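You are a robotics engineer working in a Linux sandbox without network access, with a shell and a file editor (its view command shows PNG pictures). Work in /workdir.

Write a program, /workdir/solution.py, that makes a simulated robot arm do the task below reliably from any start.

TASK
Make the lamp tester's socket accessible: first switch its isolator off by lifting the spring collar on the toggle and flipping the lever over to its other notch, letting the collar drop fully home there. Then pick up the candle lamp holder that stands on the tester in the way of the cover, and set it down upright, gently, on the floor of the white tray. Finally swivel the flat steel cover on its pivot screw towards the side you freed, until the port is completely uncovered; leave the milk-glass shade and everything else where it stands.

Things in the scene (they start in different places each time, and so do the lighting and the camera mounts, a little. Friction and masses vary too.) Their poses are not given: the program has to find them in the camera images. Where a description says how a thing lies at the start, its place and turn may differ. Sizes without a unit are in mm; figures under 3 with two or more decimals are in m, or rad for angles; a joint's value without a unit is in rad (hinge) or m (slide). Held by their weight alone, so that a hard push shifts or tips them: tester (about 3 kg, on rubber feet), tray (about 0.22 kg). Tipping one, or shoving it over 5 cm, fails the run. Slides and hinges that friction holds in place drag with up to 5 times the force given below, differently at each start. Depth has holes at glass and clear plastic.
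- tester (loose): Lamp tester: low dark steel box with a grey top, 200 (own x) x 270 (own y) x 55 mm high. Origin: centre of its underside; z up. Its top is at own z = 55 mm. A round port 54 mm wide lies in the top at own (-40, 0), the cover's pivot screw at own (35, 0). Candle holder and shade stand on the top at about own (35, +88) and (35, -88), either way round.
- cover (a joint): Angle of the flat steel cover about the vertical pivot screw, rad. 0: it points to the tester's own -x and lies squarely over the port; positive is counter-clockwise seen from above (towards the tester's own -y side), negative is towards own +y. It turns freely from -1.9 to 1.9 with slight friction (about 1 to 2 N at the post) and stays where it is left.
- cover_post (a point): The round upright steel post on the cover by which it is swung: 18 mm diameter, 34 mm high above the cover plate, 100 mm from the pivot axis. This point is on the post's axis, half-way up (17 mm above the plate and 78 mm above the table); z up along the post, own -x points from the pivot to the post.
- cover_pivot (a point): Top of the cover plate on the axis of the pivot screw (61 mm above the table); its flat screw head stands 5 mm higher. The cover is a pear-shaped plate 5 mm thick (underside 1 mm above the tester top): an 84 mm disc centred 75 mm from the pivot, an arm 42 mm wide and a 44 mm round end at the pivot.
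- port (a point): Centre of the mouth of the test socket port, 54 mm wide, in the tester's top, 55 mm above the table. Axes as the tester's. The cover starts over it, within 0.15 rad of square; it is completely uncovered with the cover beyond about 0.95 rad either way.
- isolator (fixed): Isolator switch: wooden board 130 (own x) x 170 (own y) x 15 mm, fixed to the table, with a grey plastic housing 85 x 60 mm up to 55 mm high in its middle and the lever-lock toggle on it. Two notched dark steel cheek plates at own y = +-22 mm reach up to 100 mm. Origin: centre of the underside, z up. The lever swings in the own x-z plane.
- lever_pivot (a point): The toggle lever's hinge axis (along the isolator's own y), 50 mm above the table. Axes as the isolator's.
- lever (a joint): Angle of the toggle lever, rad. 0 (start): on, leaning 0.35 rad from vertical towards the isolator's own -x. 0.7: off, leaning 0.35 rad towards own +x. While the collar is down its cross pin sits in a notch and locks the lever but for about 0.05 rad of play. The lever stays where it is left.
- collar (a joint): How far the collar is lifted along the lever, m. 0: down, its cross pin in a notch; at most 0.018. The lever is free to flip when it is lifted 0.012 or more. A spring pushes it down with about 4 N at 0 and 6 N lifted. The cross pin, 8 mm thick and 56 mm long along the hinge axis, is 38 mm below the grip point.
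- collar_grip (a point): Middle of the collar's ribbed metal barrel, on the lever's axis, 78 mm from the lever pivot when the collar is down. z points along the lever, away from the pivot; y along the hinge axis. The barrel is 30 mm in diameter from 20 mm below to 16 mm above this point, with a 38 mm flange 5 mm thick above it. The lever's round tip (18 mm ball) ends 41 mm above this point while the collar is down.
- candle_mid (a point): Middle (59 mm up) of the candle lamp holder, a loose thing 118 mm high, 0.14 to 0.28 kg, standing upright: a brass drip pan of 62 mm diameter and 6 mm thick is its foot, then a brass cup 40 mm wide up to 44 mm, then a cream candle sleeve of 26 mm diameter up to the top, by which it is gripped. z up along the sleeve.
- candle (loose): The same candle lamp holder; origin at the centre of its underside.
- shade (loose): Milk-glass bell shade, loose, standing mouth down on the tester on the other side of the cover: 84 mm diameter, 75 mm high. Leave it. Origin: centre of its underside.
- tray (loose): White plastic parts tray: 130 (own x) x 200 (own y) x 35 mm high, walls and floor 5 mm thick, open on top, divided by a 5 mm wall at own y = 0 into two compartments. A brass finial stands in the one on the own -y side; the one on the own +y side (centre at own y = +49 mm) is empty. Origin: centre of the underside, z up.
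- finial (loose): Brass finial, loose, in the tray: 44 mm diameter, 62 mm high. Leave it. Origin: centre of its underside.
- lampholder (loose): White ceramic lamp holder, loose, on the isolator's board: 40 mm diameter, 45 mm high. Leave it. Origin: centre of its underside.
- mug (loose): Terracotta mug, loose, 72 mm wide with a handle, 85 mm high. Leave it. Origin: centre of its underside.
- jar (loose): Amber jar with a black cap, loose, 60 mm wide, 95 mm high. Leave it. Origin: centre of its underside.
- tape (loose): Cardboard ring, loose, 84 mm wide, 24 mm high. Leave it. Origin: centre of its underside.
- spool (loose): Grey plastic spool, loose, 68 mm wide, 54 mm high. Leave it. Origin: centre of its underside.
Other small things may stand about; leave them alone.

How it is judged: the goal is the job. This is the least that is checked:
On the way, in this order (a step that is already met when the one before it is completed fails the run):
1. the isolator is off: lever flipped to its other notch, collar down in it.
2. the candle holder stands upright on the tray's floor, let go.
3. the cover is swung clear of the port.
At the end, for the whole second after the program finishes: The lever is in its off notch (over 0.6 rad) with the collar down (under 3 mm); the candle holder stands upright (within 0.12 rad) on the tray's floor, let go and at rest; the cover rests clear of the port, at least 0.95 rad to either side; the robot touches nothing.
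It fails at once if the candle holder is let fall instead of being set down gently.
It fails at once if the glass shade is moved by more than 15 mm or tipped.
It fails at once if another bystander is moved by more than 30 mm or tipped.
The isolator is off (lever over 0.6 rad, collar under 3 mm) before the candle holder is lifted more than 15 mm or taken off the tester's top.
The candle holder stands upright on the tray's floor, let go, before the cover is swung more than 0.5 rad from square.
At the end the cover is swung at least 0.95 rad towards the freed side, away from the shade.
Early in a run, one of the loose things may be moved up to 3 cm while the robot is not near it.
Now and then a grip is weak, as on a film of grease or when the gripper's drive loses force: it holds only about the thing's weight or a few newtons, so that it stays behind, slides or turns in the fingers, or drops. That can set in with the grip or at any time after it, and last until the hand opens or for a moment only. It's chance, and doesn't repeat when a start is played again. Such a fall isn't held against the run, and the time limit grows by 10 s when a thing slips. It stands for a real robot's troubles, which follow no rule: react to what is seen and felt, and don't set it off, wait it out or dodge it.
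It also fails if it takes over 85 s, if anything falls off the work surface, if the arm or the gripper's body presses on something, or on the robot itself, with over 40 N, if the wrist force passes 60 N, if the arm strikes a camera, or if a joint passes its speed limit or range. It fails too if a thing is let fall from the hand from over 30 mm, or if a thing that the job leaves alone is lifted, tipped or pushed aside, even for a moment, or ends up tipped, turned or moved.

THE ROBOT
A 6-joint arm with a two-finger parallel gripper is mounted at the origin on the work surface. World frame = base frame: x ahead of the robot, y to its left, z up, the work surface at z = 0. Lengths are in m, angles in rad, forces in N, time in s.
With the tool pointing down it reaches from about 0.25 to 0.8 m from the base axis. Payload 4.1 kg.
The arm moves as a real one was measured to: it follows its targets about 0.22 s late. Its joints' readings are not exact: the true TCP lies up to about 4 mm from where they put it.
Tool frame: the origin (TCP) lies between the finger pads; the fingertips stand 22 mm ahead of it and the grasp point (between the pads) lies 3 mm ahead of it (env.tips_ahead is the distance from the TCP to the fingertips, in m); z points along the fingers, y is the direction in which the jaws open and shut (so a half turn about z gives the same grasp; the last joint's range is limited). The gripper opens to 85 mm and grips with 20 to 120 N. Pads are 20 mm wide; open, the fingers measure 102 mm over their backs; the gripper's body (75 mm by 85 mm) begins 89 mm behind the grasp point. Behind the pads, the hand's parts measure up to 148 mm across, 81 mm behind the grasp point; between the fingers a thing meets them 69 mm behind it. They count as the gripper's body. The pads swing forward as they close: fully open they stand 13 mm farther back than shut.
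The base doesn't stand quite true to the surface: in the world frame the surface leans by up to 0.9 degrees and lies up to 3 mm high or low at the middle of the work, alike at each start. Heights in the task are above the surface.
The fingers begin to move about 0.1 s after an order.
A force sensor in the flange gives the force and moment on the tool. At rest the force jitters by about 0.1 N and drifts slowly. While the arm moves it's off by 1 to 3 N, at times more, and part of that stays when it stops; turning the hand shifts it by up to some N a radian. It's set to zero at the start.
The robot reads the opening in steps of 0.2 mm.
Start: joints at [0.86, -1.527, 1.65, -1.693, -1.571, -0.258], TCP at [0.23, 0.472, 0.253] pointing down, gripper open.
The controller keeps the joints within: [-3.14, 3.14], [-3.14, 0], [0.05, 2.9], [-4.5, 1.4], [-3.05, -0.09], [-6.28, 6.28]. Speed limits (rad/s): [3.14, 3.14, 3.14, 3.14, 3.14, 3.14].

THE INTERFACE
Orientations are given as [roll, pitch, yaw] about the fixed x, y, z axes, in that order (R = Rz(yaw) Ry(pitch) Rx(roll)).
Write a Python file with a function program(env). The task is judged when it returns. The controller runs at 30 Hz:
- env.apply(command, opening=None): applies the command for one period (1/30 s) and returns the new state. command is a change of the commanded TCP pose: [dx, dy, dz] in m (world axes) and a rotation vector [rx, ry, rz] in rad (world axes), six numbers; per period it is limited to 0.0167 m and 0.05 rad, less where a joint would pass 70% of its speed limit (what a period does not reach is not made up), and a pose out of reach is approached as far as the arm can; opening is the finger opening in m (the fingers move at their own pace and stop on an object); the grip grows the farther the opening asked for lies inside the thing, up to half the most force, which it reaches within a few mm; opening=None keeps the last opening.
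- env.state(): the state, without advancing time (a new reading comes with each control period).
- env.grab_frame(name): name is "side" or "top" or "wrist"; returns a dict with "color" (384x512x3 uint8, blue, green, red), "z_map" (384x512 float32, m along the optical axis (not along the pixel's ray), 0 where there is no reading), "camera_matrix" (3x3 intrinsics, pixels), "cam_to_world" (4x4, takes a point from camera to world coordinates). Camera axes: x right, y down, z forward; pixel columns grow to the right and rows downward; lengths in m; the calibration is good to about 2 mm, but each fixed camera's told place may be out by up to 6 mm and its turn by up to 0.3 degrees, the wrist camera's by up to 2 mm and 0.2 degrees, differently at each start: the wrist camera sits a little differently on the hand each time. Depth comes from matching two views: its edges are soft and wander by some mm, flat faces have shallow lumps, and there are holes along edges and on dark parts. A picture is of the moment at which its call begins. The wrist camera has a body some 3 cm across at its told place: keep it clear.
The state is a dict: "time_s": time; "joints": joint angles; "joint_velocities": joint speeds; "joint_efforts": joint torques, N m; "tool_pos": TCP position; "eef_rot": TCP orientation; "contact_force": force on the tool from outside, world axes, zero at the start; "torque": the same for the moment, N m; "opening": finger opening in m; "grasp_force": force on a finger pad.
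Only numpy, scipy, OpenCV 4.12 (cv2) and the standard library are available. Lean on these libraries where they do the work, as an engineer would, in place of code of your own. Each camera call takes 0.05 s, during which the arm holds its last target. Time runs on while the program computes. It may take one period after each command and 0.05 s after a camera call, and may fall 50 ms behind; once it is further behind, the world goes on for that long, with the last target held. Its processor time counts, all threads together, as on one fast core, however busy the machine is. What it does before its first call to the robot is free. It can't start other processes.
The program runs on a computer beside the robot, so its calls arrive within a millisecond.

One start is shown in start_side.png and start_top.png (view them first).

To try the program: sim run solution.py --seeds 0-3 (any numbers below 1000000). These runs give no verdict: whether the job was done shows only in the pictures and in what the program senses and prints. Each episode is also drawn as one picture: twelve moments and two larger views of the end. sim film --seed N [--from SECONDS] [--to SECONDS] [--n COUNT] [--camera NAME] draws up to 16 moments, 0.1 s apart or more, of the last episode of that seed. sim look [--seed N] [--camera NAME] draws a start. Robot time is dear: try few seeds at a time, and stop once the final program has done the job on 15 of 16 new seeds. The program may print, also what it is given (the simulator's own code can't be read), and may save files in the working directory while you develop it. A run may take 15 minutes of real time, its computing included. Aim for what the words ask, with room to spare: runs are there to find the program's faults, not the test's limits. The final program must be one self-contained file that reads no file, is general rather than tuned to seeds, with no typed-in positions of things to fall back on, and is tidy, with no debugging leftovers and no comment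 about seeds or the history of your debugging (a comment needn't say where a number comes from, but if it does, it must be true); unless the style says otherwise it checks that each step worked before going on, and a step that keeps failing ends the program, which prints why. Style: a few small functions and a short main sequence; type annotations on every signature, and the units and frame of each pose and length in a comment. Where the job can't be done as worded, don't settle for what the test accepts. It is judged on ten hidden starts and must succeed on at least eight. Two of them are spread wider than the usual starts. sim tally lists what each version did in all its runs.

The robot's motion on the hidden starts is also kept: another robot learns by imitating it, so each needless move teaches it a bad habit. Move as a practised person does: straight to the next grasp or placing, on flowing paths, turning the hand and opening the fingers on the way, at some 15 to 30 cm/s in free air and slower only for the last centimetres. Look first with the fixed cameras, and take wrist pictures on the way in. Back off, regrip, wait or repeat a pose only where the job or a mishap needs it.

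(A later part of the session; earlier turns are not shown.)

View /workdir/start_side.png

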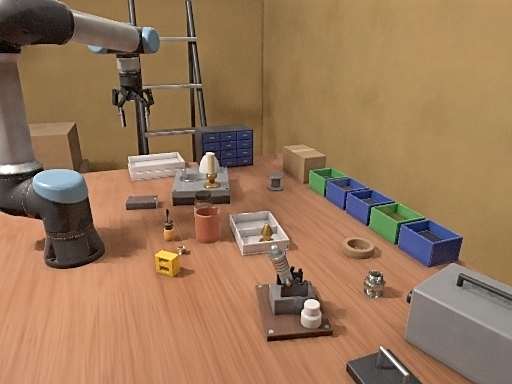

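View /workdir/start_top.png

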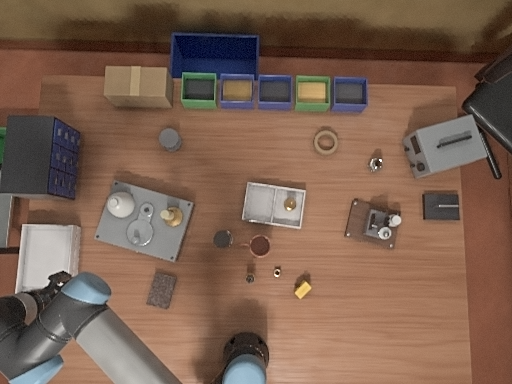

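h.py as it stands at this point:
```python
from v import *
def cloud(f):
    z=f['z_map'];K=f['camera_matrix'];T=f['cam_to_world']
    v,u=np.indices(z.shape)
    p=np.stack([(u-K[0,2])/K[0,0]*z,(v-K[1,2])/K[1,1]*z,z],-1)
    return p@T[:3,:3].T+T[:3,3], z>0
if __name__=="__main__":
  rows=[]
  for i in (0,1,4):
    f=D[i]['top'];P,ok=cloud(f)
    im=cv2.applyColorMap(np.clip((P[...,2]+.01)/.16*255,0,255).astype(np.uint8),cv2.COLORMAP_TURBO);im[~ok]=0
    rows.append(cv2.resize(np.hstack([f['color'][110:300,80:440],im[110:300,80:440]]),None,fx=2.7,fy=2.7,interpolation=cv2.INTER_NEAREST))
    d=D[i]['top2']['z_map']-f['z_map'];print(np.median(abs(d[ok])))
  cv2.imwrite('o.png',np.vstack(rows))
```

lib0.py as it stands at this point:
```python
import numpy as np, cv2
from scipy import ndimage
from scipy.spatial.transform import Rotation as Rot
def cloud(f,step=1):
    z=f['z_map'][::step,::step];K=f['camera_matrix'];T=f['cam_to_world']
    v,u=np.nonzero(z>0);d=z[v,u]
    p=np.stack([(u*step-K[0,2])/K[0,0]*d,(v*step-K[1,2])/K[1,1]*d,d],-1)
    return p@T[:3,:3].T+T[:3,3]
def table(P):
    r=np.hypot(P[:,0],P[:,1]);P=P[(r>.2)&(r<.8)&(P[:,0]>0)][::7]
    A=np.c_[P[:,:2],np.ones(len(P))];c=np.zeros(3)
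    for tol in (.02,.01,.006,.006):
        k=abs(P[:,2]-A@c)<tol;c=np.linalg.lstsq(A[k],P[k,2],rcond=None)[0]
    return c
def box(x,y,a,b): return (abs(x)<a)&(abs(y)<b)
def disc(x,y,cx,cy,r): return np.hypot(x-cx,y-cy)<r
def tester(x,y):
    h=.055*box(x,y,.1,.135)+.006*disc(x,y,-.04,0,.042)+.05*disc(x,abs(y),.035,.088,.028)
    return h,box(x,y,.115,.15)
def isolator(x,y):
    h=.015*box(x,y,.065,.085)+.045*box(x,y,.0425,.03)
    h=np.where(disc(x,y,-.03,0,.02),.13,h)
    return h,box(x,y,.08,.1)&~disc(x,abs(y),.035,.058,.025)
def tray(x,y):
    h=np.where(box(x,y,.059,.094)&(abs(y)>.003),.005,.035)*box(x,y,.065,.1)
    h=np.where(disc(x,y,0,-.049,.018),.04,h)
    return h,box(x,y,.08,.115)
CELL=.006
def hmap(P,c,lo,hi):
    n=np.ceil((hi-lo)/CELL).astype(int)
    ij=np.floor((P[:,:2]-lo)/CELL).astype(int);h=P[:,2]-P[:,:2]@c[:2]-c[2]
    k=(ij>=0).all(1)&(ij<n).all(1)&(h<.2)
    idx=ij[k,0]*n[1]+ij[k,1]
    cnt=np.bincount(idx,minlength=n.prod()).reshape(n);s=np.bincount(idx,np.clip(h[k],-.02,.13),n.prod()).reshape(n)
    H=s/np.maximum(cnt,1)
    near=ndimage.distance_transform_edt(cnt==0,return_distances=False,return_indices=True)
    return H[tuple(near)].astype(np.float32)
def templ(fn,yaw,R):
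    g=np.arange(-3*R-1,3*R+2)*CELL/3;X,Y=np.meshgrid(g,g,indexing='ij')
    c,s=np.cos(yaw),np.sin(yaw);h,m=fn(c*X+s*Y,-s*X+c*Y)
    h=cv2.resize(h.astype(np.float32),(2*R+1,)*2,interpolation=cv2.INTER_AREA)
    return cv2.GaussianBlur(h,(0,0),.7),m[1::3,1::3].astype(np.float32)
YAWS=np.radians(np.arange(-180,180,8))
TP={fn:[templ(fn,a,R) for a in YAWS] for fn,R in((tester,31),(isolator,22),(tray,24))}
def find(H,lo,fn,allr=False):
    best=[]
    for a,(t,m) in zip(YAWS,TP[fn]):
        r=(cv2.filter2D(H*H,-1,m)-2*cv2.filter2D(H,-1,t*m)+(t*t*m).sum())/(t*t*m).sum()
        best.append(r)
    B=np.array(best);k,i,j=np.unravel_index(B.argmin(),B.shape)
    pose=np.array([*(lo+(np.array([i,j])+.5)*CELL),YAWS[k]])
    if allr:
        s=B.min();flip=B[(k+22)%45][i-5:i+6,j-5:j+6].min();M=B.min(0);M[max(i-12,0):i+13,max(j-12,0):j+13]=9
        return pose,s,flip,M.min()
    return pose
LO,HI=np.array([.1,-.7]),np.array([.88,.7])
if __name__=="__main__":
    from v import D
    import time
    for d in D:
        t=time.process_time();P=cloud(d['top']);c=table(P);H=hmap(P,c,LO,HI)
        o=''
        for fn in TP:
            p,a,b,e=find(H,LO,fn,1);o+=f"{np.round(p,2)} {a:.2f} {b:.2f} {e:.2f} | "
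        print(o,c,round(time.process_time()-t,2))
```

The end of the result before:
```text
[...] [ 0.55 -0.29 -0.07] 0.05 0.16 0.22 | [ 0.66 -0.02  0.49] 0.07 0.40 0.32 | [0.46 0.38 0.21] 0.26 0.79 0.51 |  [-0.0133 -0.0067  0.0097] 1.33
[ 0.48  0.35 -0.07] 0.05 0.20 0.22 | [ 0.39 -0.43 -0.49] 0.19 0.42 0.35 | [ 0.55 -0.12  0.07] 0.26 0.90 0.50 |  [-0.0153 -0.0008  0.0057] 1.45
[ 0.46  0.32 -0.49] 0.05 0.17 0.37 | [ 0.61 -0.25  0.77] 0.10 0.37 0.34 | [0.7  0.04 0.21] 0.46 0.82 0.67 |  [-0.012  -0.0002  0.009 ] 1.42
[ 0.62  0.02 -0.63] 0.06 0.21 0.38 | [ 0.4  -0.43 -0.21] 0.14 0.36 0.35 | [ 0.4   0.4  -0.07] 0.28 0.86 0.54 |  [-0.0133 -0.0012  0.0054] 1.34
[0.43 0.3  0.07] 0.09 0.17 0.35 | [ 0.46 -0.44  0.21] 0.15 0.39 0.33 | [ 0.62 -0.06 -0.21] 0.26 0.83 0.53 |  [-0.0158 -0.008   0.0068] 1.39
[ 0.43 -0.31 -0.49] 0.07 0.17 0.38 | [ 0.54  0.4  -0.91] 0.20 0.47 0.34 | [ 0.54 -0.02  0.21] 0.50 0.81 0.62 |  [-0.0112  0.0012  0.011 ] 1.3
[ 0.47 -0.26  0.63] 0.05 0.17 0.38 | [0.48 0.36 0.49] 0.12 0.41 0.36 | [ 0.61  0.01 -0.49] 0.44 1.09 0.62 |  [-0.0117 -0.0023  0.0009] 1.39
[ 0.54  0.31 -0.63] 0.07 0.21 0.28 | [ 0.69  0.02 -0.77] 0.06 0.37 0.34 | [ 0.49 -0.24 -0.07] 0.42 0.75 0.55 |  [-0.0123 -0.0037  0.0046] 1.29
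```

```bash
cd /workdir; cat > mk1.py <<'E'
src=open('lib0.py').read().split('if __name__')[0]
src+='''
import pickle,time
DT=1/30
def down(yaw,tilt=0): return Rot.from_euler('z',yaw)*Rot.from_euler('y',tilt)*Rot.from_euler('x',np.pi)
def program(env):
    s=env.state();st={'p':s['tool_pos'].copy(),'r':Rot.from_euler('xyz',s['eef_rot'])}
    out={'top':env.grab_frame('top'),'shots':[],'log':[]}
    P=cloud(out['top']);c=table(P);H=hmap(P,c,LO,HI)
    po={fn.__name__:find(H,LO,fn) for fn in TP};out['po']=po;out['c']=c
    def step(p,r,op=None):
        s=env.apply(np.r_[p-st['p'],(r*st['r'].inv()).as_rotvec()],op);st['p']=p;st['r']=r
        out['log'].append((p,r.as_rotvec(),s));return s
    def shot(n): out['shots'].append((n,env.state(),env.grab_frame('wrist')))
    def mv(p,r,op=None,tag=None):
        p0,r0=st['p'],st['r'];w=(r*r0.inv()).as_rotvec();n=int(30*max(np.linalg.norm(p-p0)/.22,np.linalg.norm(w)/.7,.5))
        for i in range(1,n+1):
            u=i/n;u=u*u*(3-2*u);step(p0+u*(p-p0),Rot.from_rotvec(u*w)*r0,op)
            if tag and i==n-2: shot(tag+'_mov')
        if tag:
            for i in range(14): step(p,r)
            shot(tag)
    def own(n,v):
        q=po[n];return Rot.from_euler('z',q[2]).apply(v)+[q[0],q[1],c@[q[0],q[1],1]]
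    y=po['isolator'][2];ax=Rot.from_euler('z',y).apply([-np.sin(.35),0,np.cos(.35)])
    g=own('isolator',[0,0,.05])+ax*.078
    mv(g+ax*.16,down(y,-.35),.06,'iso16');mv(g+ax*.09,down(y,-.35),None,'iso9')
    out['side']=env.grab_frame('side')
    mv(g+ax*.16,down(y,-.35))
    y=po['tester'][2]
    mv(own('tester',[0,0,.30]),down(y),.085,'tes30')
    mv(own('tester',[.035,.088,.24]),down(y),None,'tesL')
    mv(own('tester',[.035,-.088,.24]),down(y),None,'tesR')
    mv(own('tester',[-.065,0,.21]),down(y),.03,'post')
    mv(own('tester',[0,0,.27]),down(y))
    y=po['tray'][2]
    mv(own('tray',[0,.049,.26]),down(y),None,'tray26');mv(own('tray',[0,.049,.17]),down(y),0,'tray17')
    pickle.dump(out,open(f'data/w_{time.time():.2f}.pkl','wb'))
'''
open('p1.py','w').write(src)
E
python3 mk1.py; time sim run p1.py --seeds 0-3
```

```text
seed 0: ran (17.9 s, 0.33 s of it while the program computed)
  peaks (forces smoothed over 0.04 s; joint_speed as a share of its limit): {'wrist_N': 1.34, 'joint_speed': 0.28}
seed 1: ran (17.84 s, 0.44 s of it while the program computed)
  peaks (forces smoothed over 0.04 s; joint_speed as a share of its limit): {'wrist_N': 1.33, 'joint_speed': 0.43}
seed 2: ran (17.12 s, 0.39 s of it while the program computed)
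  peaks (forces smoothed over 0.04 s; joint_speed as a share of its limit): {'wrist_N': 1.35, 'joint_speed': 0.24}
seed 3: ran (18.17 s, 0.37 s of it while the program computed)
  peaks (forces smoothed over 0.04 s; joint_speed as a share of its limit): {'wrist_N': 1.34, 'joint_speed': 0.37}
seed 0 drawn, picture: /workdir/pics/film_28_0.png
seed 1 drawn, picture: /workdir/pics/film_28_1.png
seed 2 drawn, picture: /workdir/pics/film_28_2.png
seed 3 drawn, picture: /workdir/pics/film_28_3.png
4 run

real	0m49.056s
user	0m0.021s
sys	0m0.029s
```

```bash
cd /workdir; cat > w.py <<'E'
import pickle,glob,numpy as np,cv2
from h import cloud
W=[pickle.load(open(f,'rb')) for f in sorted(glob.glob('data/w_*.pkl'))]
def hv(f,c,lo=-.01,hi=.18):
    P,ok=cloud(f);h=P[...,2]-P[...,:2]@c[:2]-c[2]
    im=cv2.applyColorMap(np.clip((h-lo)/(hi-lo)*255,0,255).astype(np.uint8),cv2.COLORMAP_TURBO);im[~ok]=0;return im
if __name__=="__main__":
  w=W[0];S=[s for s in w['shots'] if 'mov' not in s[0]]
  T=[np.hstack([s[2]['color'],hv(s[2],w['c'])]) for s in S]
  cv2.imwrite('o.png',np.vstack([np.hstack(T[i:i+2]) for i in range(0,8,2)]))
  T=[cv2.resize(s[2]['color'],None,fx=2,fy=2,interpolation=cv2.INTER_CUBIC) for w in W for s in w['shots'] if s[0]=='iso9']
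  cv2.imwrite('o2.png',np.vstack([np.hstack(T[:2]),np.hstack(T[2:])]))
  L=w['log']
  for i in range(0,130,5): print(i,round(L[i][2]['time_s'],2),L[i][0],L[i][2]['tool_pos']-L[i][0],L[i][2]['contact_force'],L[i][2]['opening'])
E
python3 w.py
```

View /workdir/o.png

View /workdir/o2.png

View /workdir/pics/film_28_1.png

```text
0 0.42 [0.2298 0.4718 0.2532] [-0.0001  0.0003 -0.    ] [-0.2212  0.0174 -0.0598] 0.085383
5 0.58 [0.2342 0.4625 0.2536] [-0.0041  0.0087 -0.0004] [-0.8509  0.7457 -0.8041] 0.071958
10 0.75 [0.2441 0.4415 0.2547] [-0.0104  0.0221 -0.0012] [-1.3152  0.4121  0.6005] 0.059965
15 0.92 [0.2587 0.4108 0.2563] [-0.0163  0.0351 -0.0017] [-0.1778  0.4073 -1.2833] 0.059965
20 1.08 [0.2769 0.3723 0.2583] [-0.0211  0.046  -0.0021] [0.3826 1.8936 0.6311] 0.059965
25 1.25 [0.2978 0.3281 0.2606] [-0.0246  0.0544 -0.0023] [0.8361 0.4174 0.355 ] 0.059965
30 1.42 [0.3205 0.2801 0.263 ] [-0.0269  0.0603 -0.0025] [ 1.4212 -0.0824 -0.8965] 0.059965
35 1.58 [0.344  0.2304 0.2656] [-0.0282  0.0637 -0.0027] [2.7969 0.433  1.4182] 0.059965
40 1.75 [0.3674 0.1808 0.2681] [-0.0283  0.0646 -0.0029] [ 3.7258 -0.2504  0.5285] 0.059965
45 1.92 [0.3899 0.1334 0.2706] [-0.0275  0.063  -0.003 ] [ 5.7687 -2.4281  2.086 ] 0.059965
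50 2.08 [0.4103 0.0902 0.2728] [-0.0256  0.0588 -0.0029] [ 4.5575 -3.3478  1.6851] 0.059965
55 2.25 [0.4278 0.0532 0.2747] [-0.0225  0.0519 -0.0026] [ 5.9815 -3.9946  3.1096] 0.059965
60 2.42 [0.4415 0.0242 0.2762] [-0.0184  0.0422 -0.0022] [ 5.9886 -4.4404  2.0587] 0.059965
65 2.58 [0.4504 0.0054 0.2772] [-0.013   0.0297 -0.0015] [ 5.6191 -5.4274  2.6347] 0.059965
70 2.8 [ 0.4536 -0.0013  0.2775] [-0.0046  0.0105 -0.0006] [ 6.7537 -5.9694  1.6287] 0.059965
75 2.97 [ 0.4536 -0.0013  0.2775] [-0.0012  0.0028 -0.0002] [ 6.1666 -5.5319  3.1789] 0.059965
80 3.13 [ 0.4536 -0.0013  0.2775] [-0.0003  0.0007 -0.    ] [ 5.9475 -5.5622  2.1556] 0.059965
85 3.35 [ 0.4539 -0.0013  0.2767] [-0.0004  0.0001  0.0008] [ 6.0758 -5.7923  2.7888] 0.059965
90 3.52 [ 0.462  -0.0019  0.2543] [-0.0074  0.0005  0.0207] [ 5.7071 -5.4801  3.03  ] 0.059965
95 3.68 [ 0.4733 -0.0027  0.2233] [-0.0122  0.0007  0.0351] [ 5.7491 -6.2186  3.7805] 0.059965
100 3.9 [ 0.4775 -0.003   0.2117] [-0.0052  0.0002  0.0151] [ 6.3824 -6.7135  1.4389] 0.059965
105 4.07 [ 0.4775 -0.003   0.2117] [-0.0014  0.      0.0041] [ 6.0244 -6.067   3.6042] 0.059965
110 4.23 [ 0.4775 -0.003   0.2117] [-0.0004  0.      0.001 ] [ 6.1506 -6.2725  2.9332] 0.059965
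115 4.5 [ 0.4764 -0.0029  0.2149] [ 0.0011 -0.0001 -0.0031] [ 6.173  -6.0415  2.8671] 0.059965
120 4.67 [ 0.4668 -0.0022  0.2413] [ 0.009  -0.0006 -0.0253] [ 6.3858 -7.0623  0.8328] 0.059965
125 4.83 [ 0.4561 -0.0015  0.2707] [ 0.0129 -0.001  -0.0347] [ 6.4208 -6.355   1.3142] 0.059965
```

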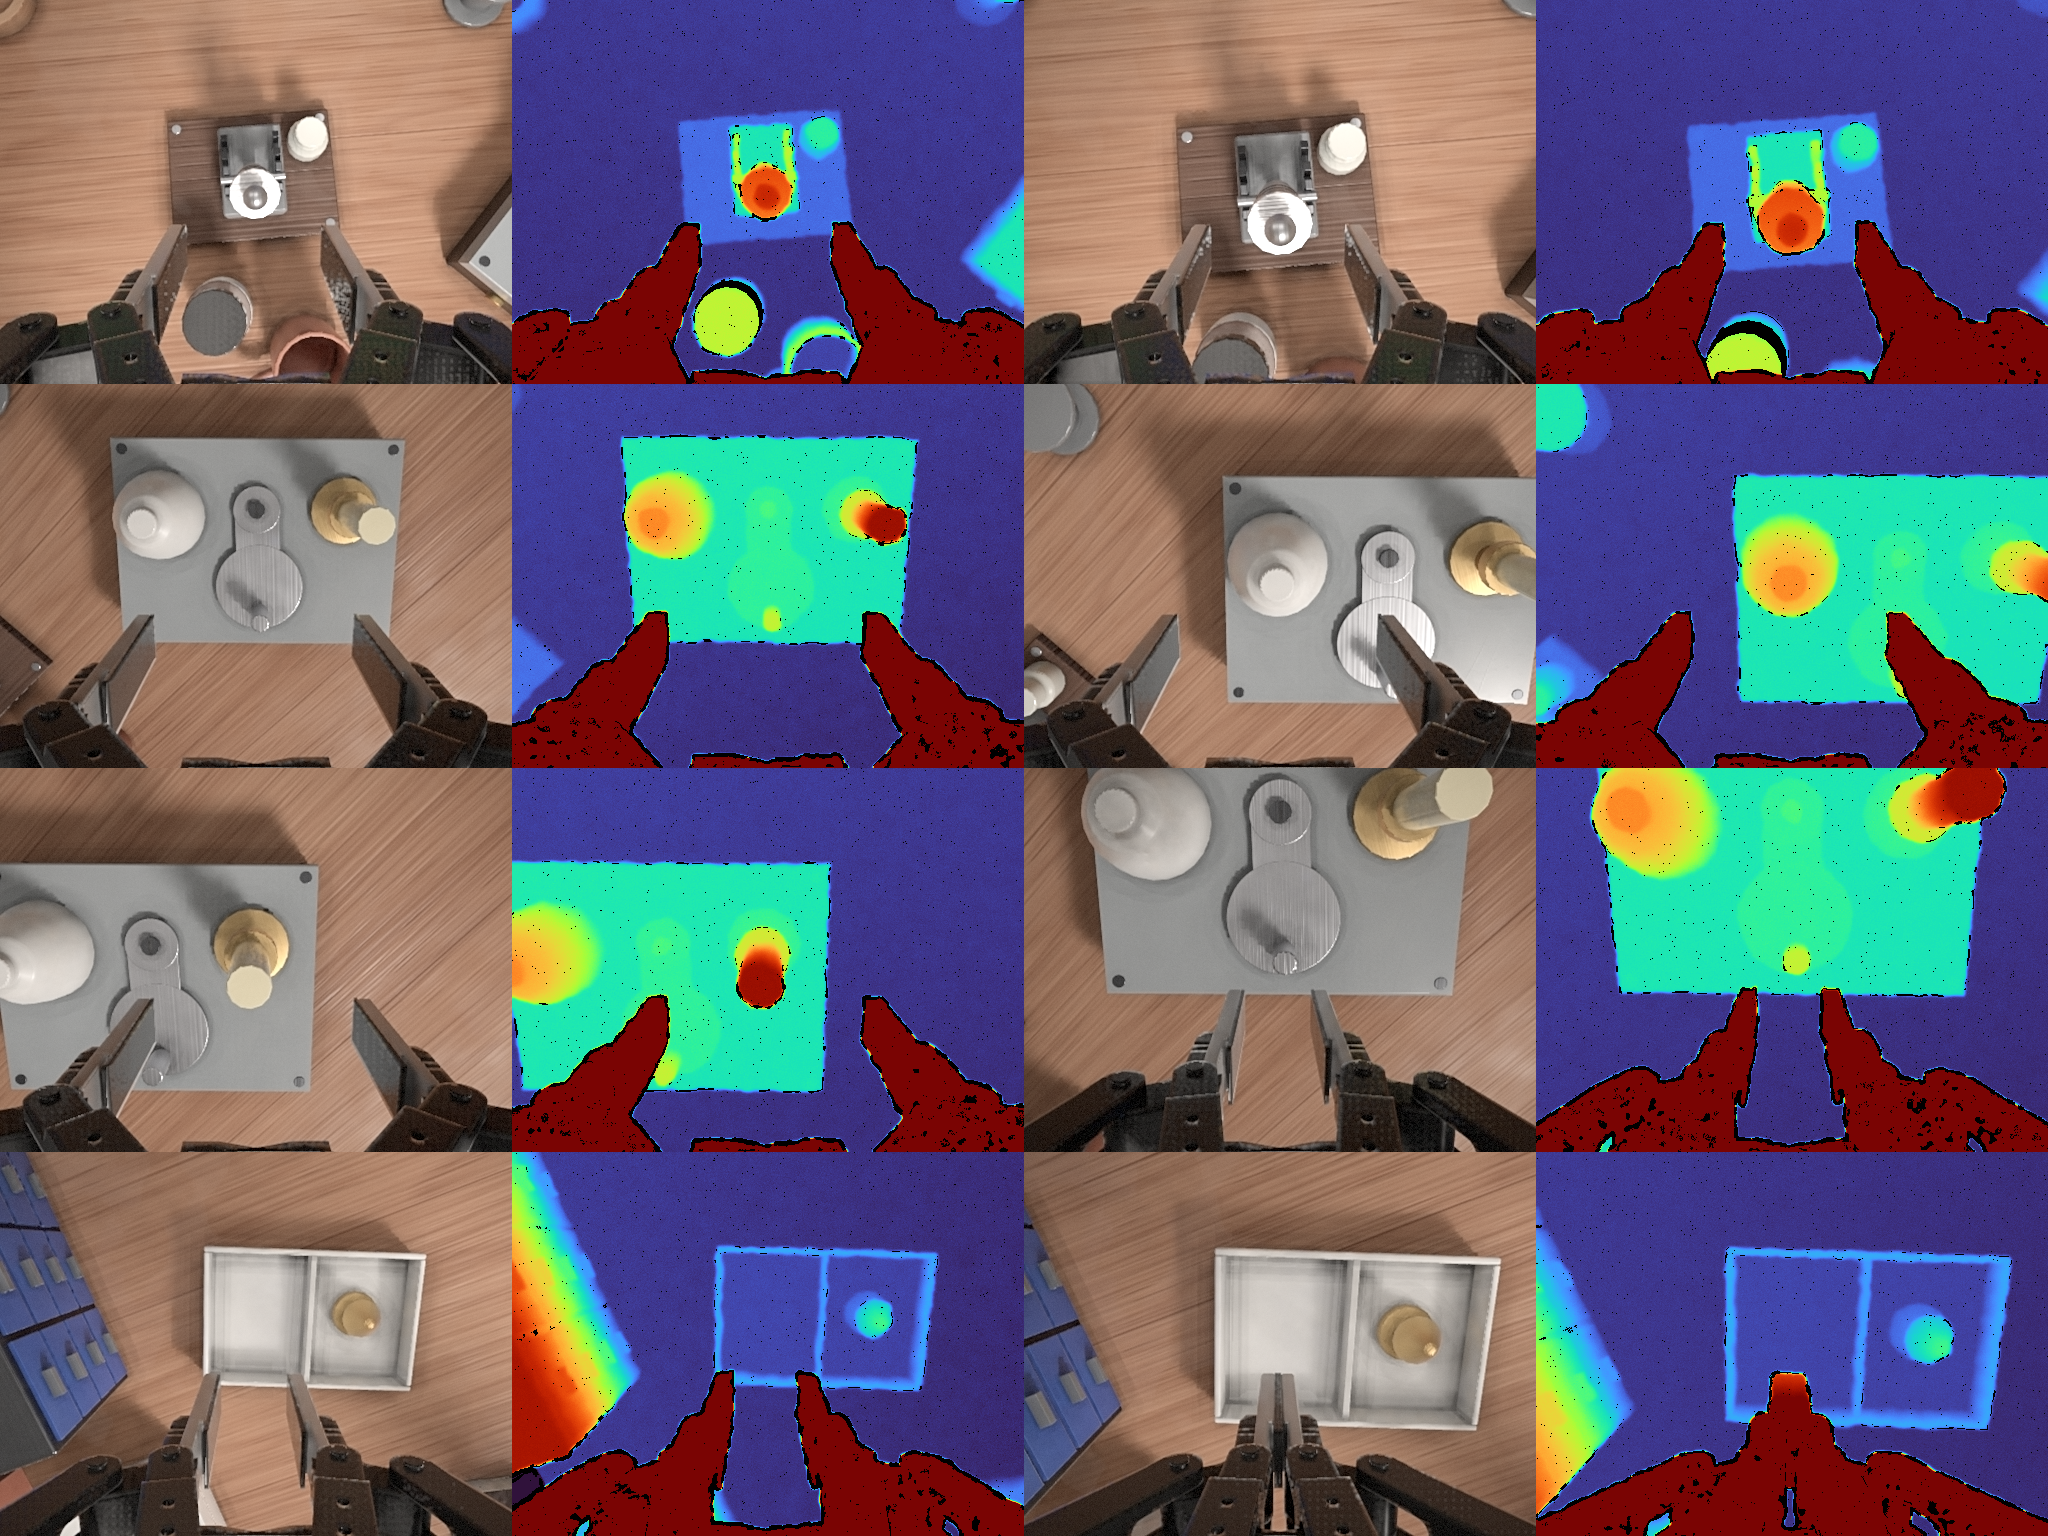

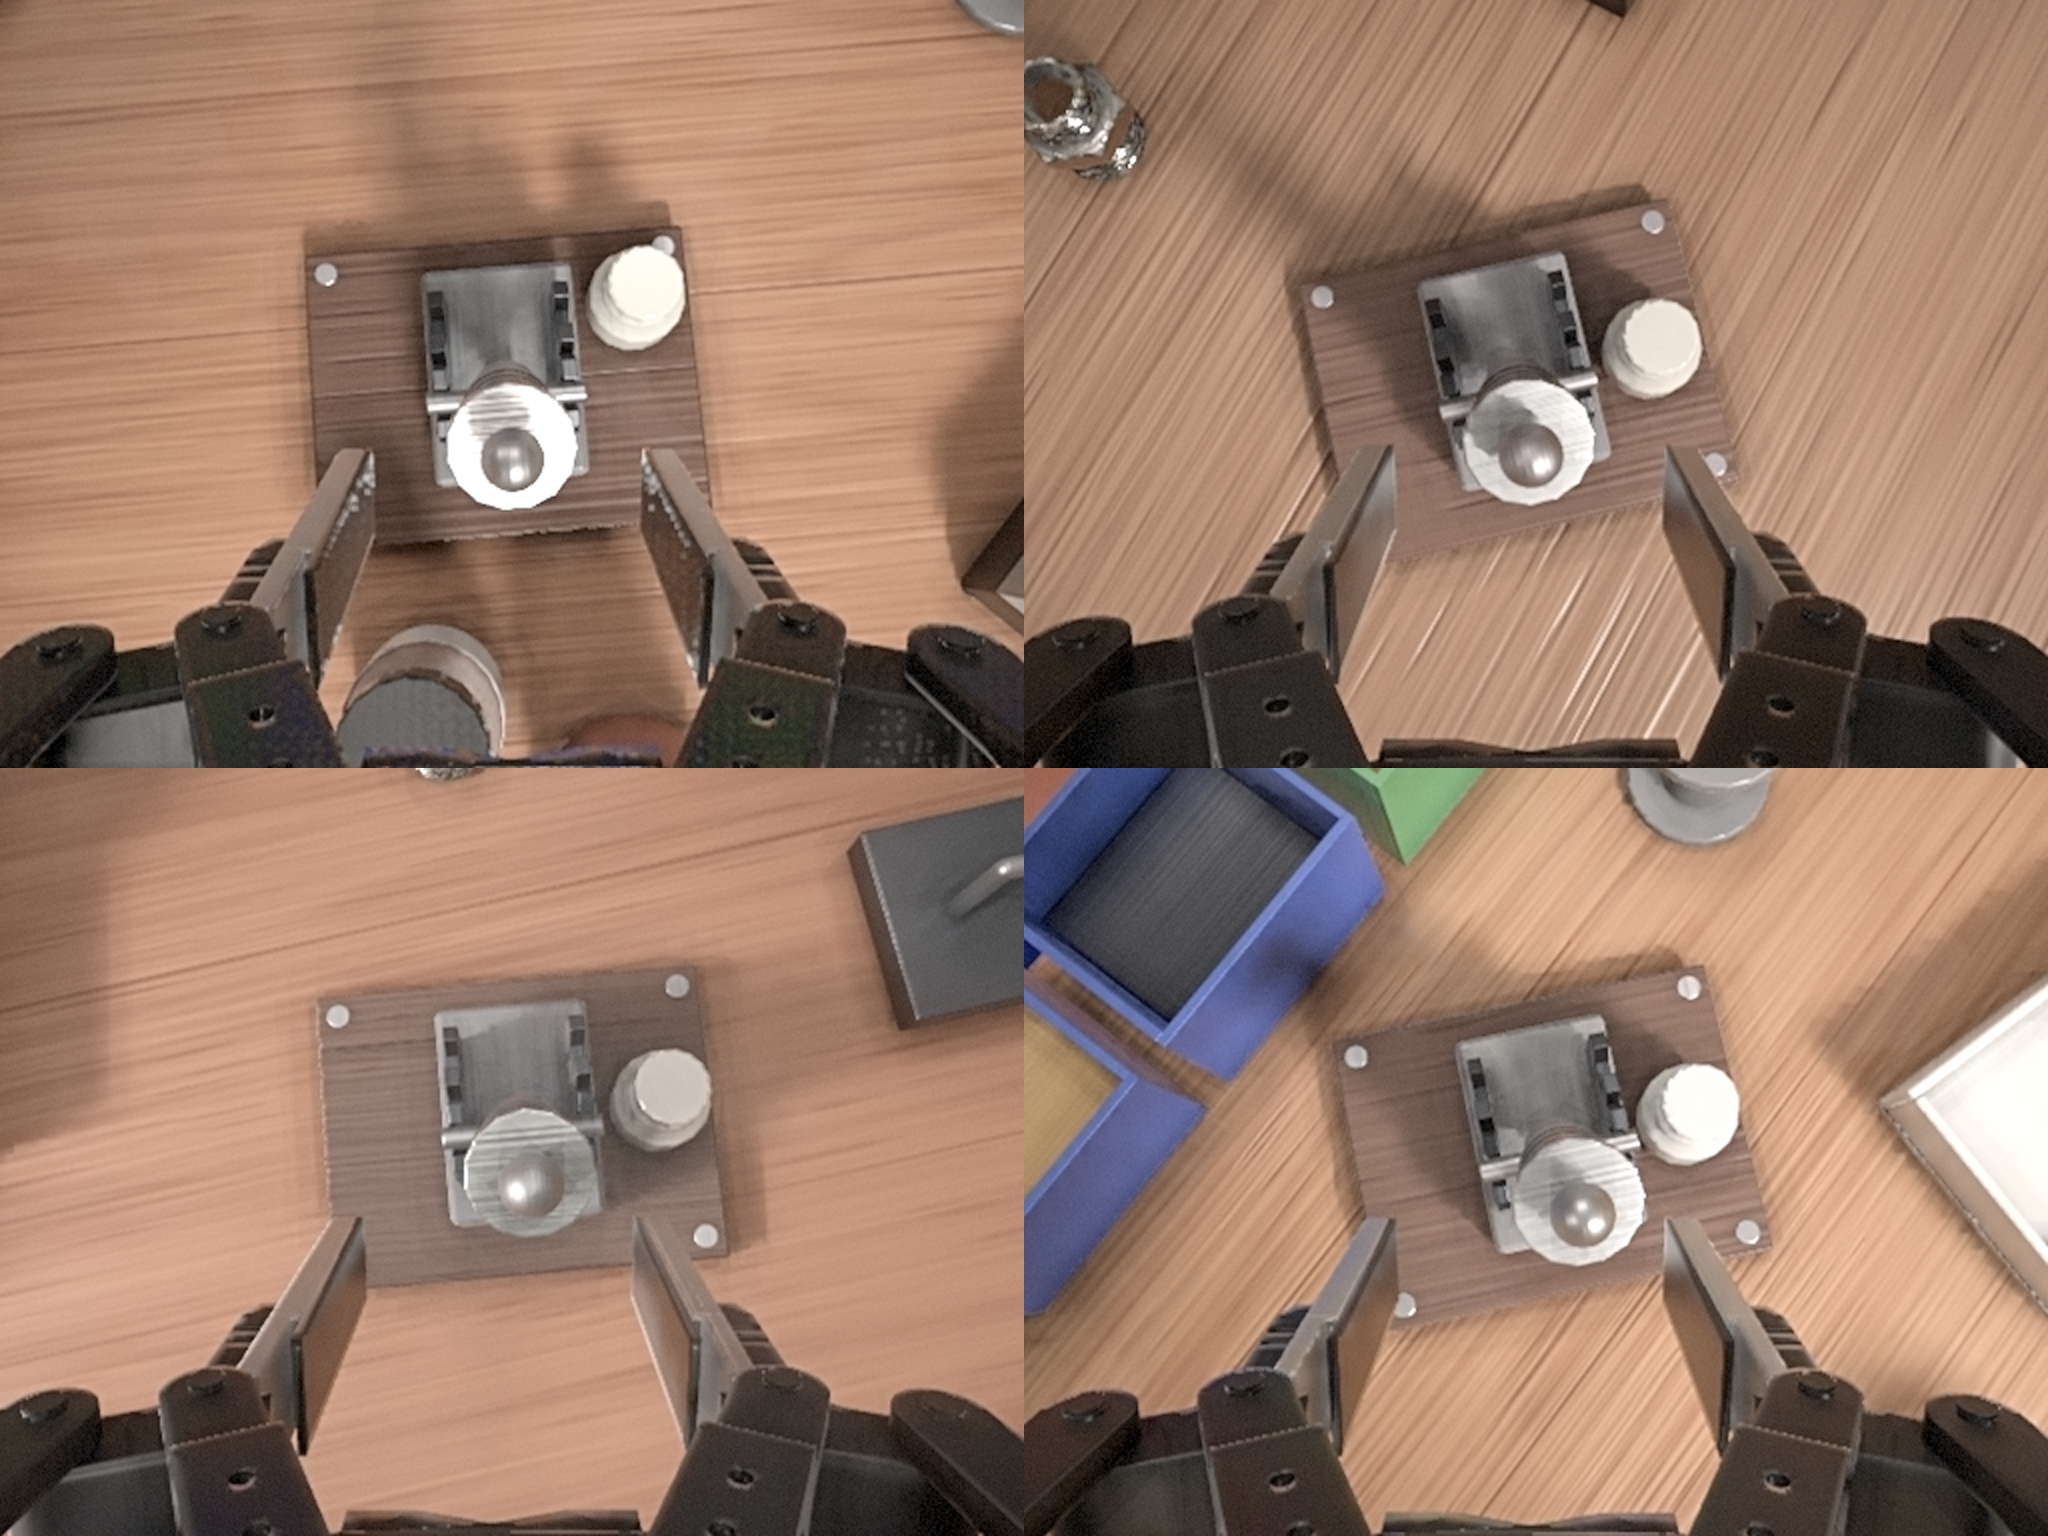

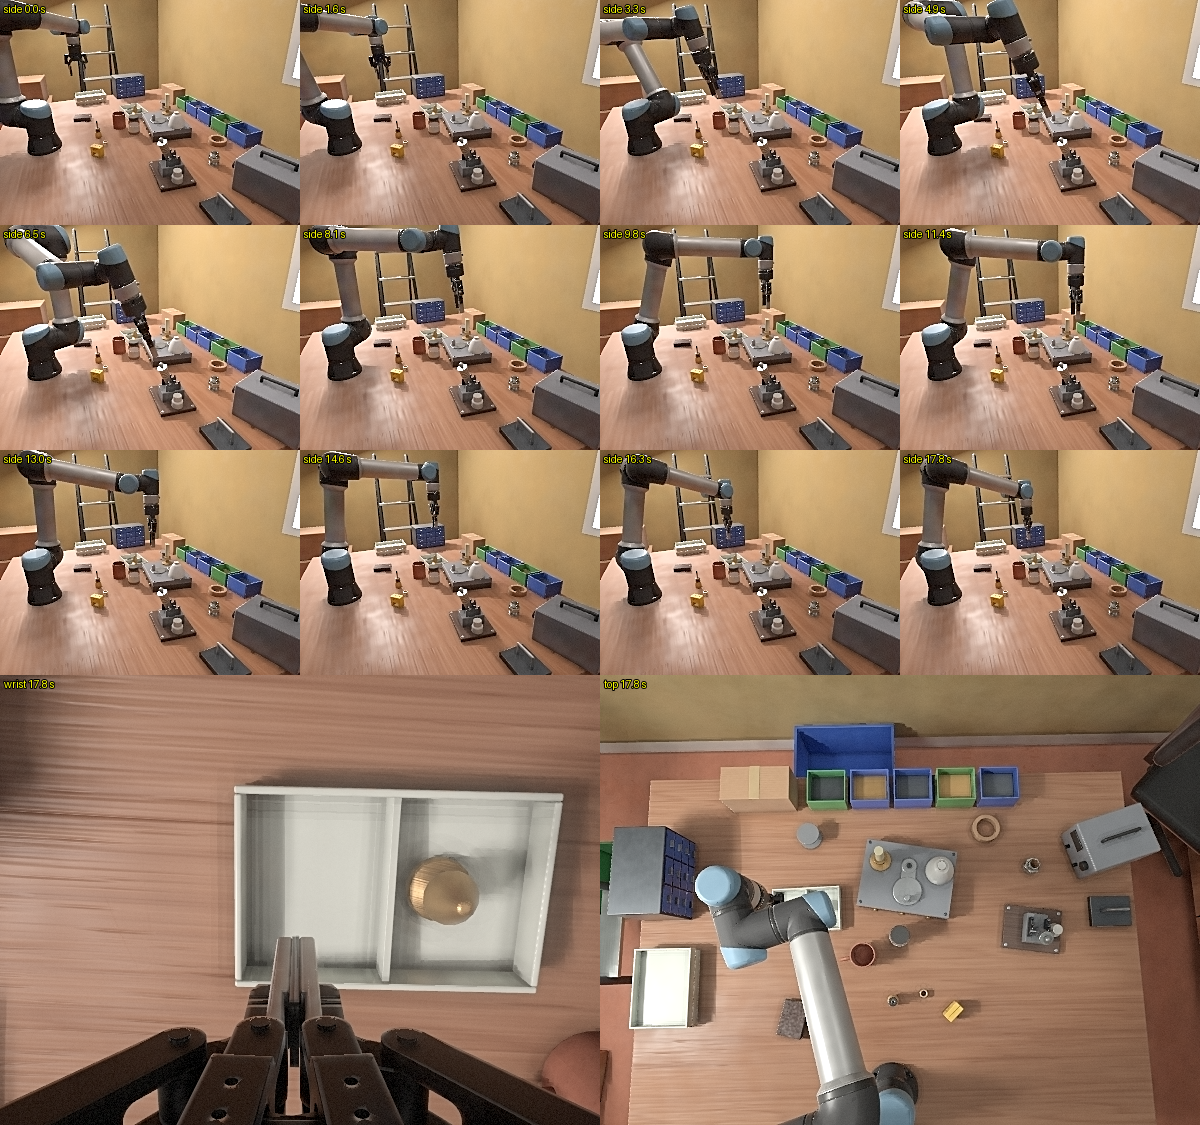

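```bash
cd /workdir; cat > g.py <<'E'
from w import *
from scipy.spatial.transform import Rotation as Rot
np.set_printoptions(precision=4,suppress=True)
def plot(P,a,b,ra,rb,col,s=6000):
    im=np.full((int((rb[1]-rb[0])*s),int((ra[1]-ra[0])*s),3),255,np.uint8)
    for g in np.arange(-.3,.3,.01):
        c=(120,120,120) if abs(g)<1e-6 else (225,225,225)
        cv2.line(im,(int((g-ra[0])*s),0),(int((g-ra[0])*s),9999),c);cv2.line(im,(0,int((rb[1]-g)*s)),(9999,int((rb[1]-g)*s)),c)
    for p,c in zip(P,col): cv2.circle(im,(int((p[a]-ra[0])*s),int((rb[1]-p[b])*s)),1,tuple(int(x) for x in c),-1)
    return im
if __name__=="__main__":
  ims=[]
  for w in W:
   for n,s,f in w['shots']:
    R=Rot.from_euler('xyz',s['eef_rot']).as_matrix();T=f['cam_to_world']
    if w is W[0]: print(n,(T[:3,3]-s['tool_pos'])@R,s['opening'])
    if n in('iso9','post','tray17') and w in W[:1]+W[2:3]:
        P,ok=cloud(f);Q=(P[ok]-s['tool_pos'])@R;k=(Q[:,2]<.04)&(abs(Q[:,0])<.03);Q=Q[k];Q[:,2]*=-1
        ims.append(plot(Q,1,2,(-.055,.055),(-.03,.08),cv2.applyColorMap(np.clip((Q[:,0]+.02)/.04*255,0,255).astype(np.uint8),cv2.COLORMAP_JET)[:,0]))
  cv2.imwrite('o.png',np.vstack([np.hstack(ims[:3]),np.hstack(ims[3:])]))
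E
sed -i 's/and w in W\[:1\]+W\[2:3\]/and (w is W[0] or w is W[2])/' g.py; python3 g.py
```

View /workdir/o.png

```text
iso16_mov [ 0.0684  0.0006 -0.1661] 0.059965
iso16 [ 0.0684  0.0006 -0.1661] 0.059965
iso9_mov [ 0.0684  0.0006 -0.1661] 0.059965
iso9 [ 0.0684  0.0006 -0.1661] 0.059965
tes30_mov [ 0.0684  0.0006 -0.1661] 0.08502499999999999
tes30 [ 0.0684  0.0006 -0.1661] 0.08502499999999999
tesL_mov [ 0.0684  0.0006 -0.1661] 0.08502499999999999
tesL [ 0.0684  0.0006 -0.1661] 0.08502499999999999
tesR_mov [ 0.0684  0.0006 -0.1661] 0.08502499999999999
tesR [ 0.0684  0.0006 -0.1661] 0.08502499999999999
post_mov [ 0.0684  0.0006 -0.1661] 0.030071999999999998
post [ 0.0684  0.0006 -0.1661] 0.030071999999999998
tray26_mov [ 0.0684  0.0006 -0.1661] 0.030071999999999998
tray26 [ 0.0684  0.0006 -0.1661] 0.030071999999999998
tray17_mov [ 0.0684  0.0006 -0.1661] 0.0
tray17 [ 0.0684  0.0006 -0.1661] 0.0
```

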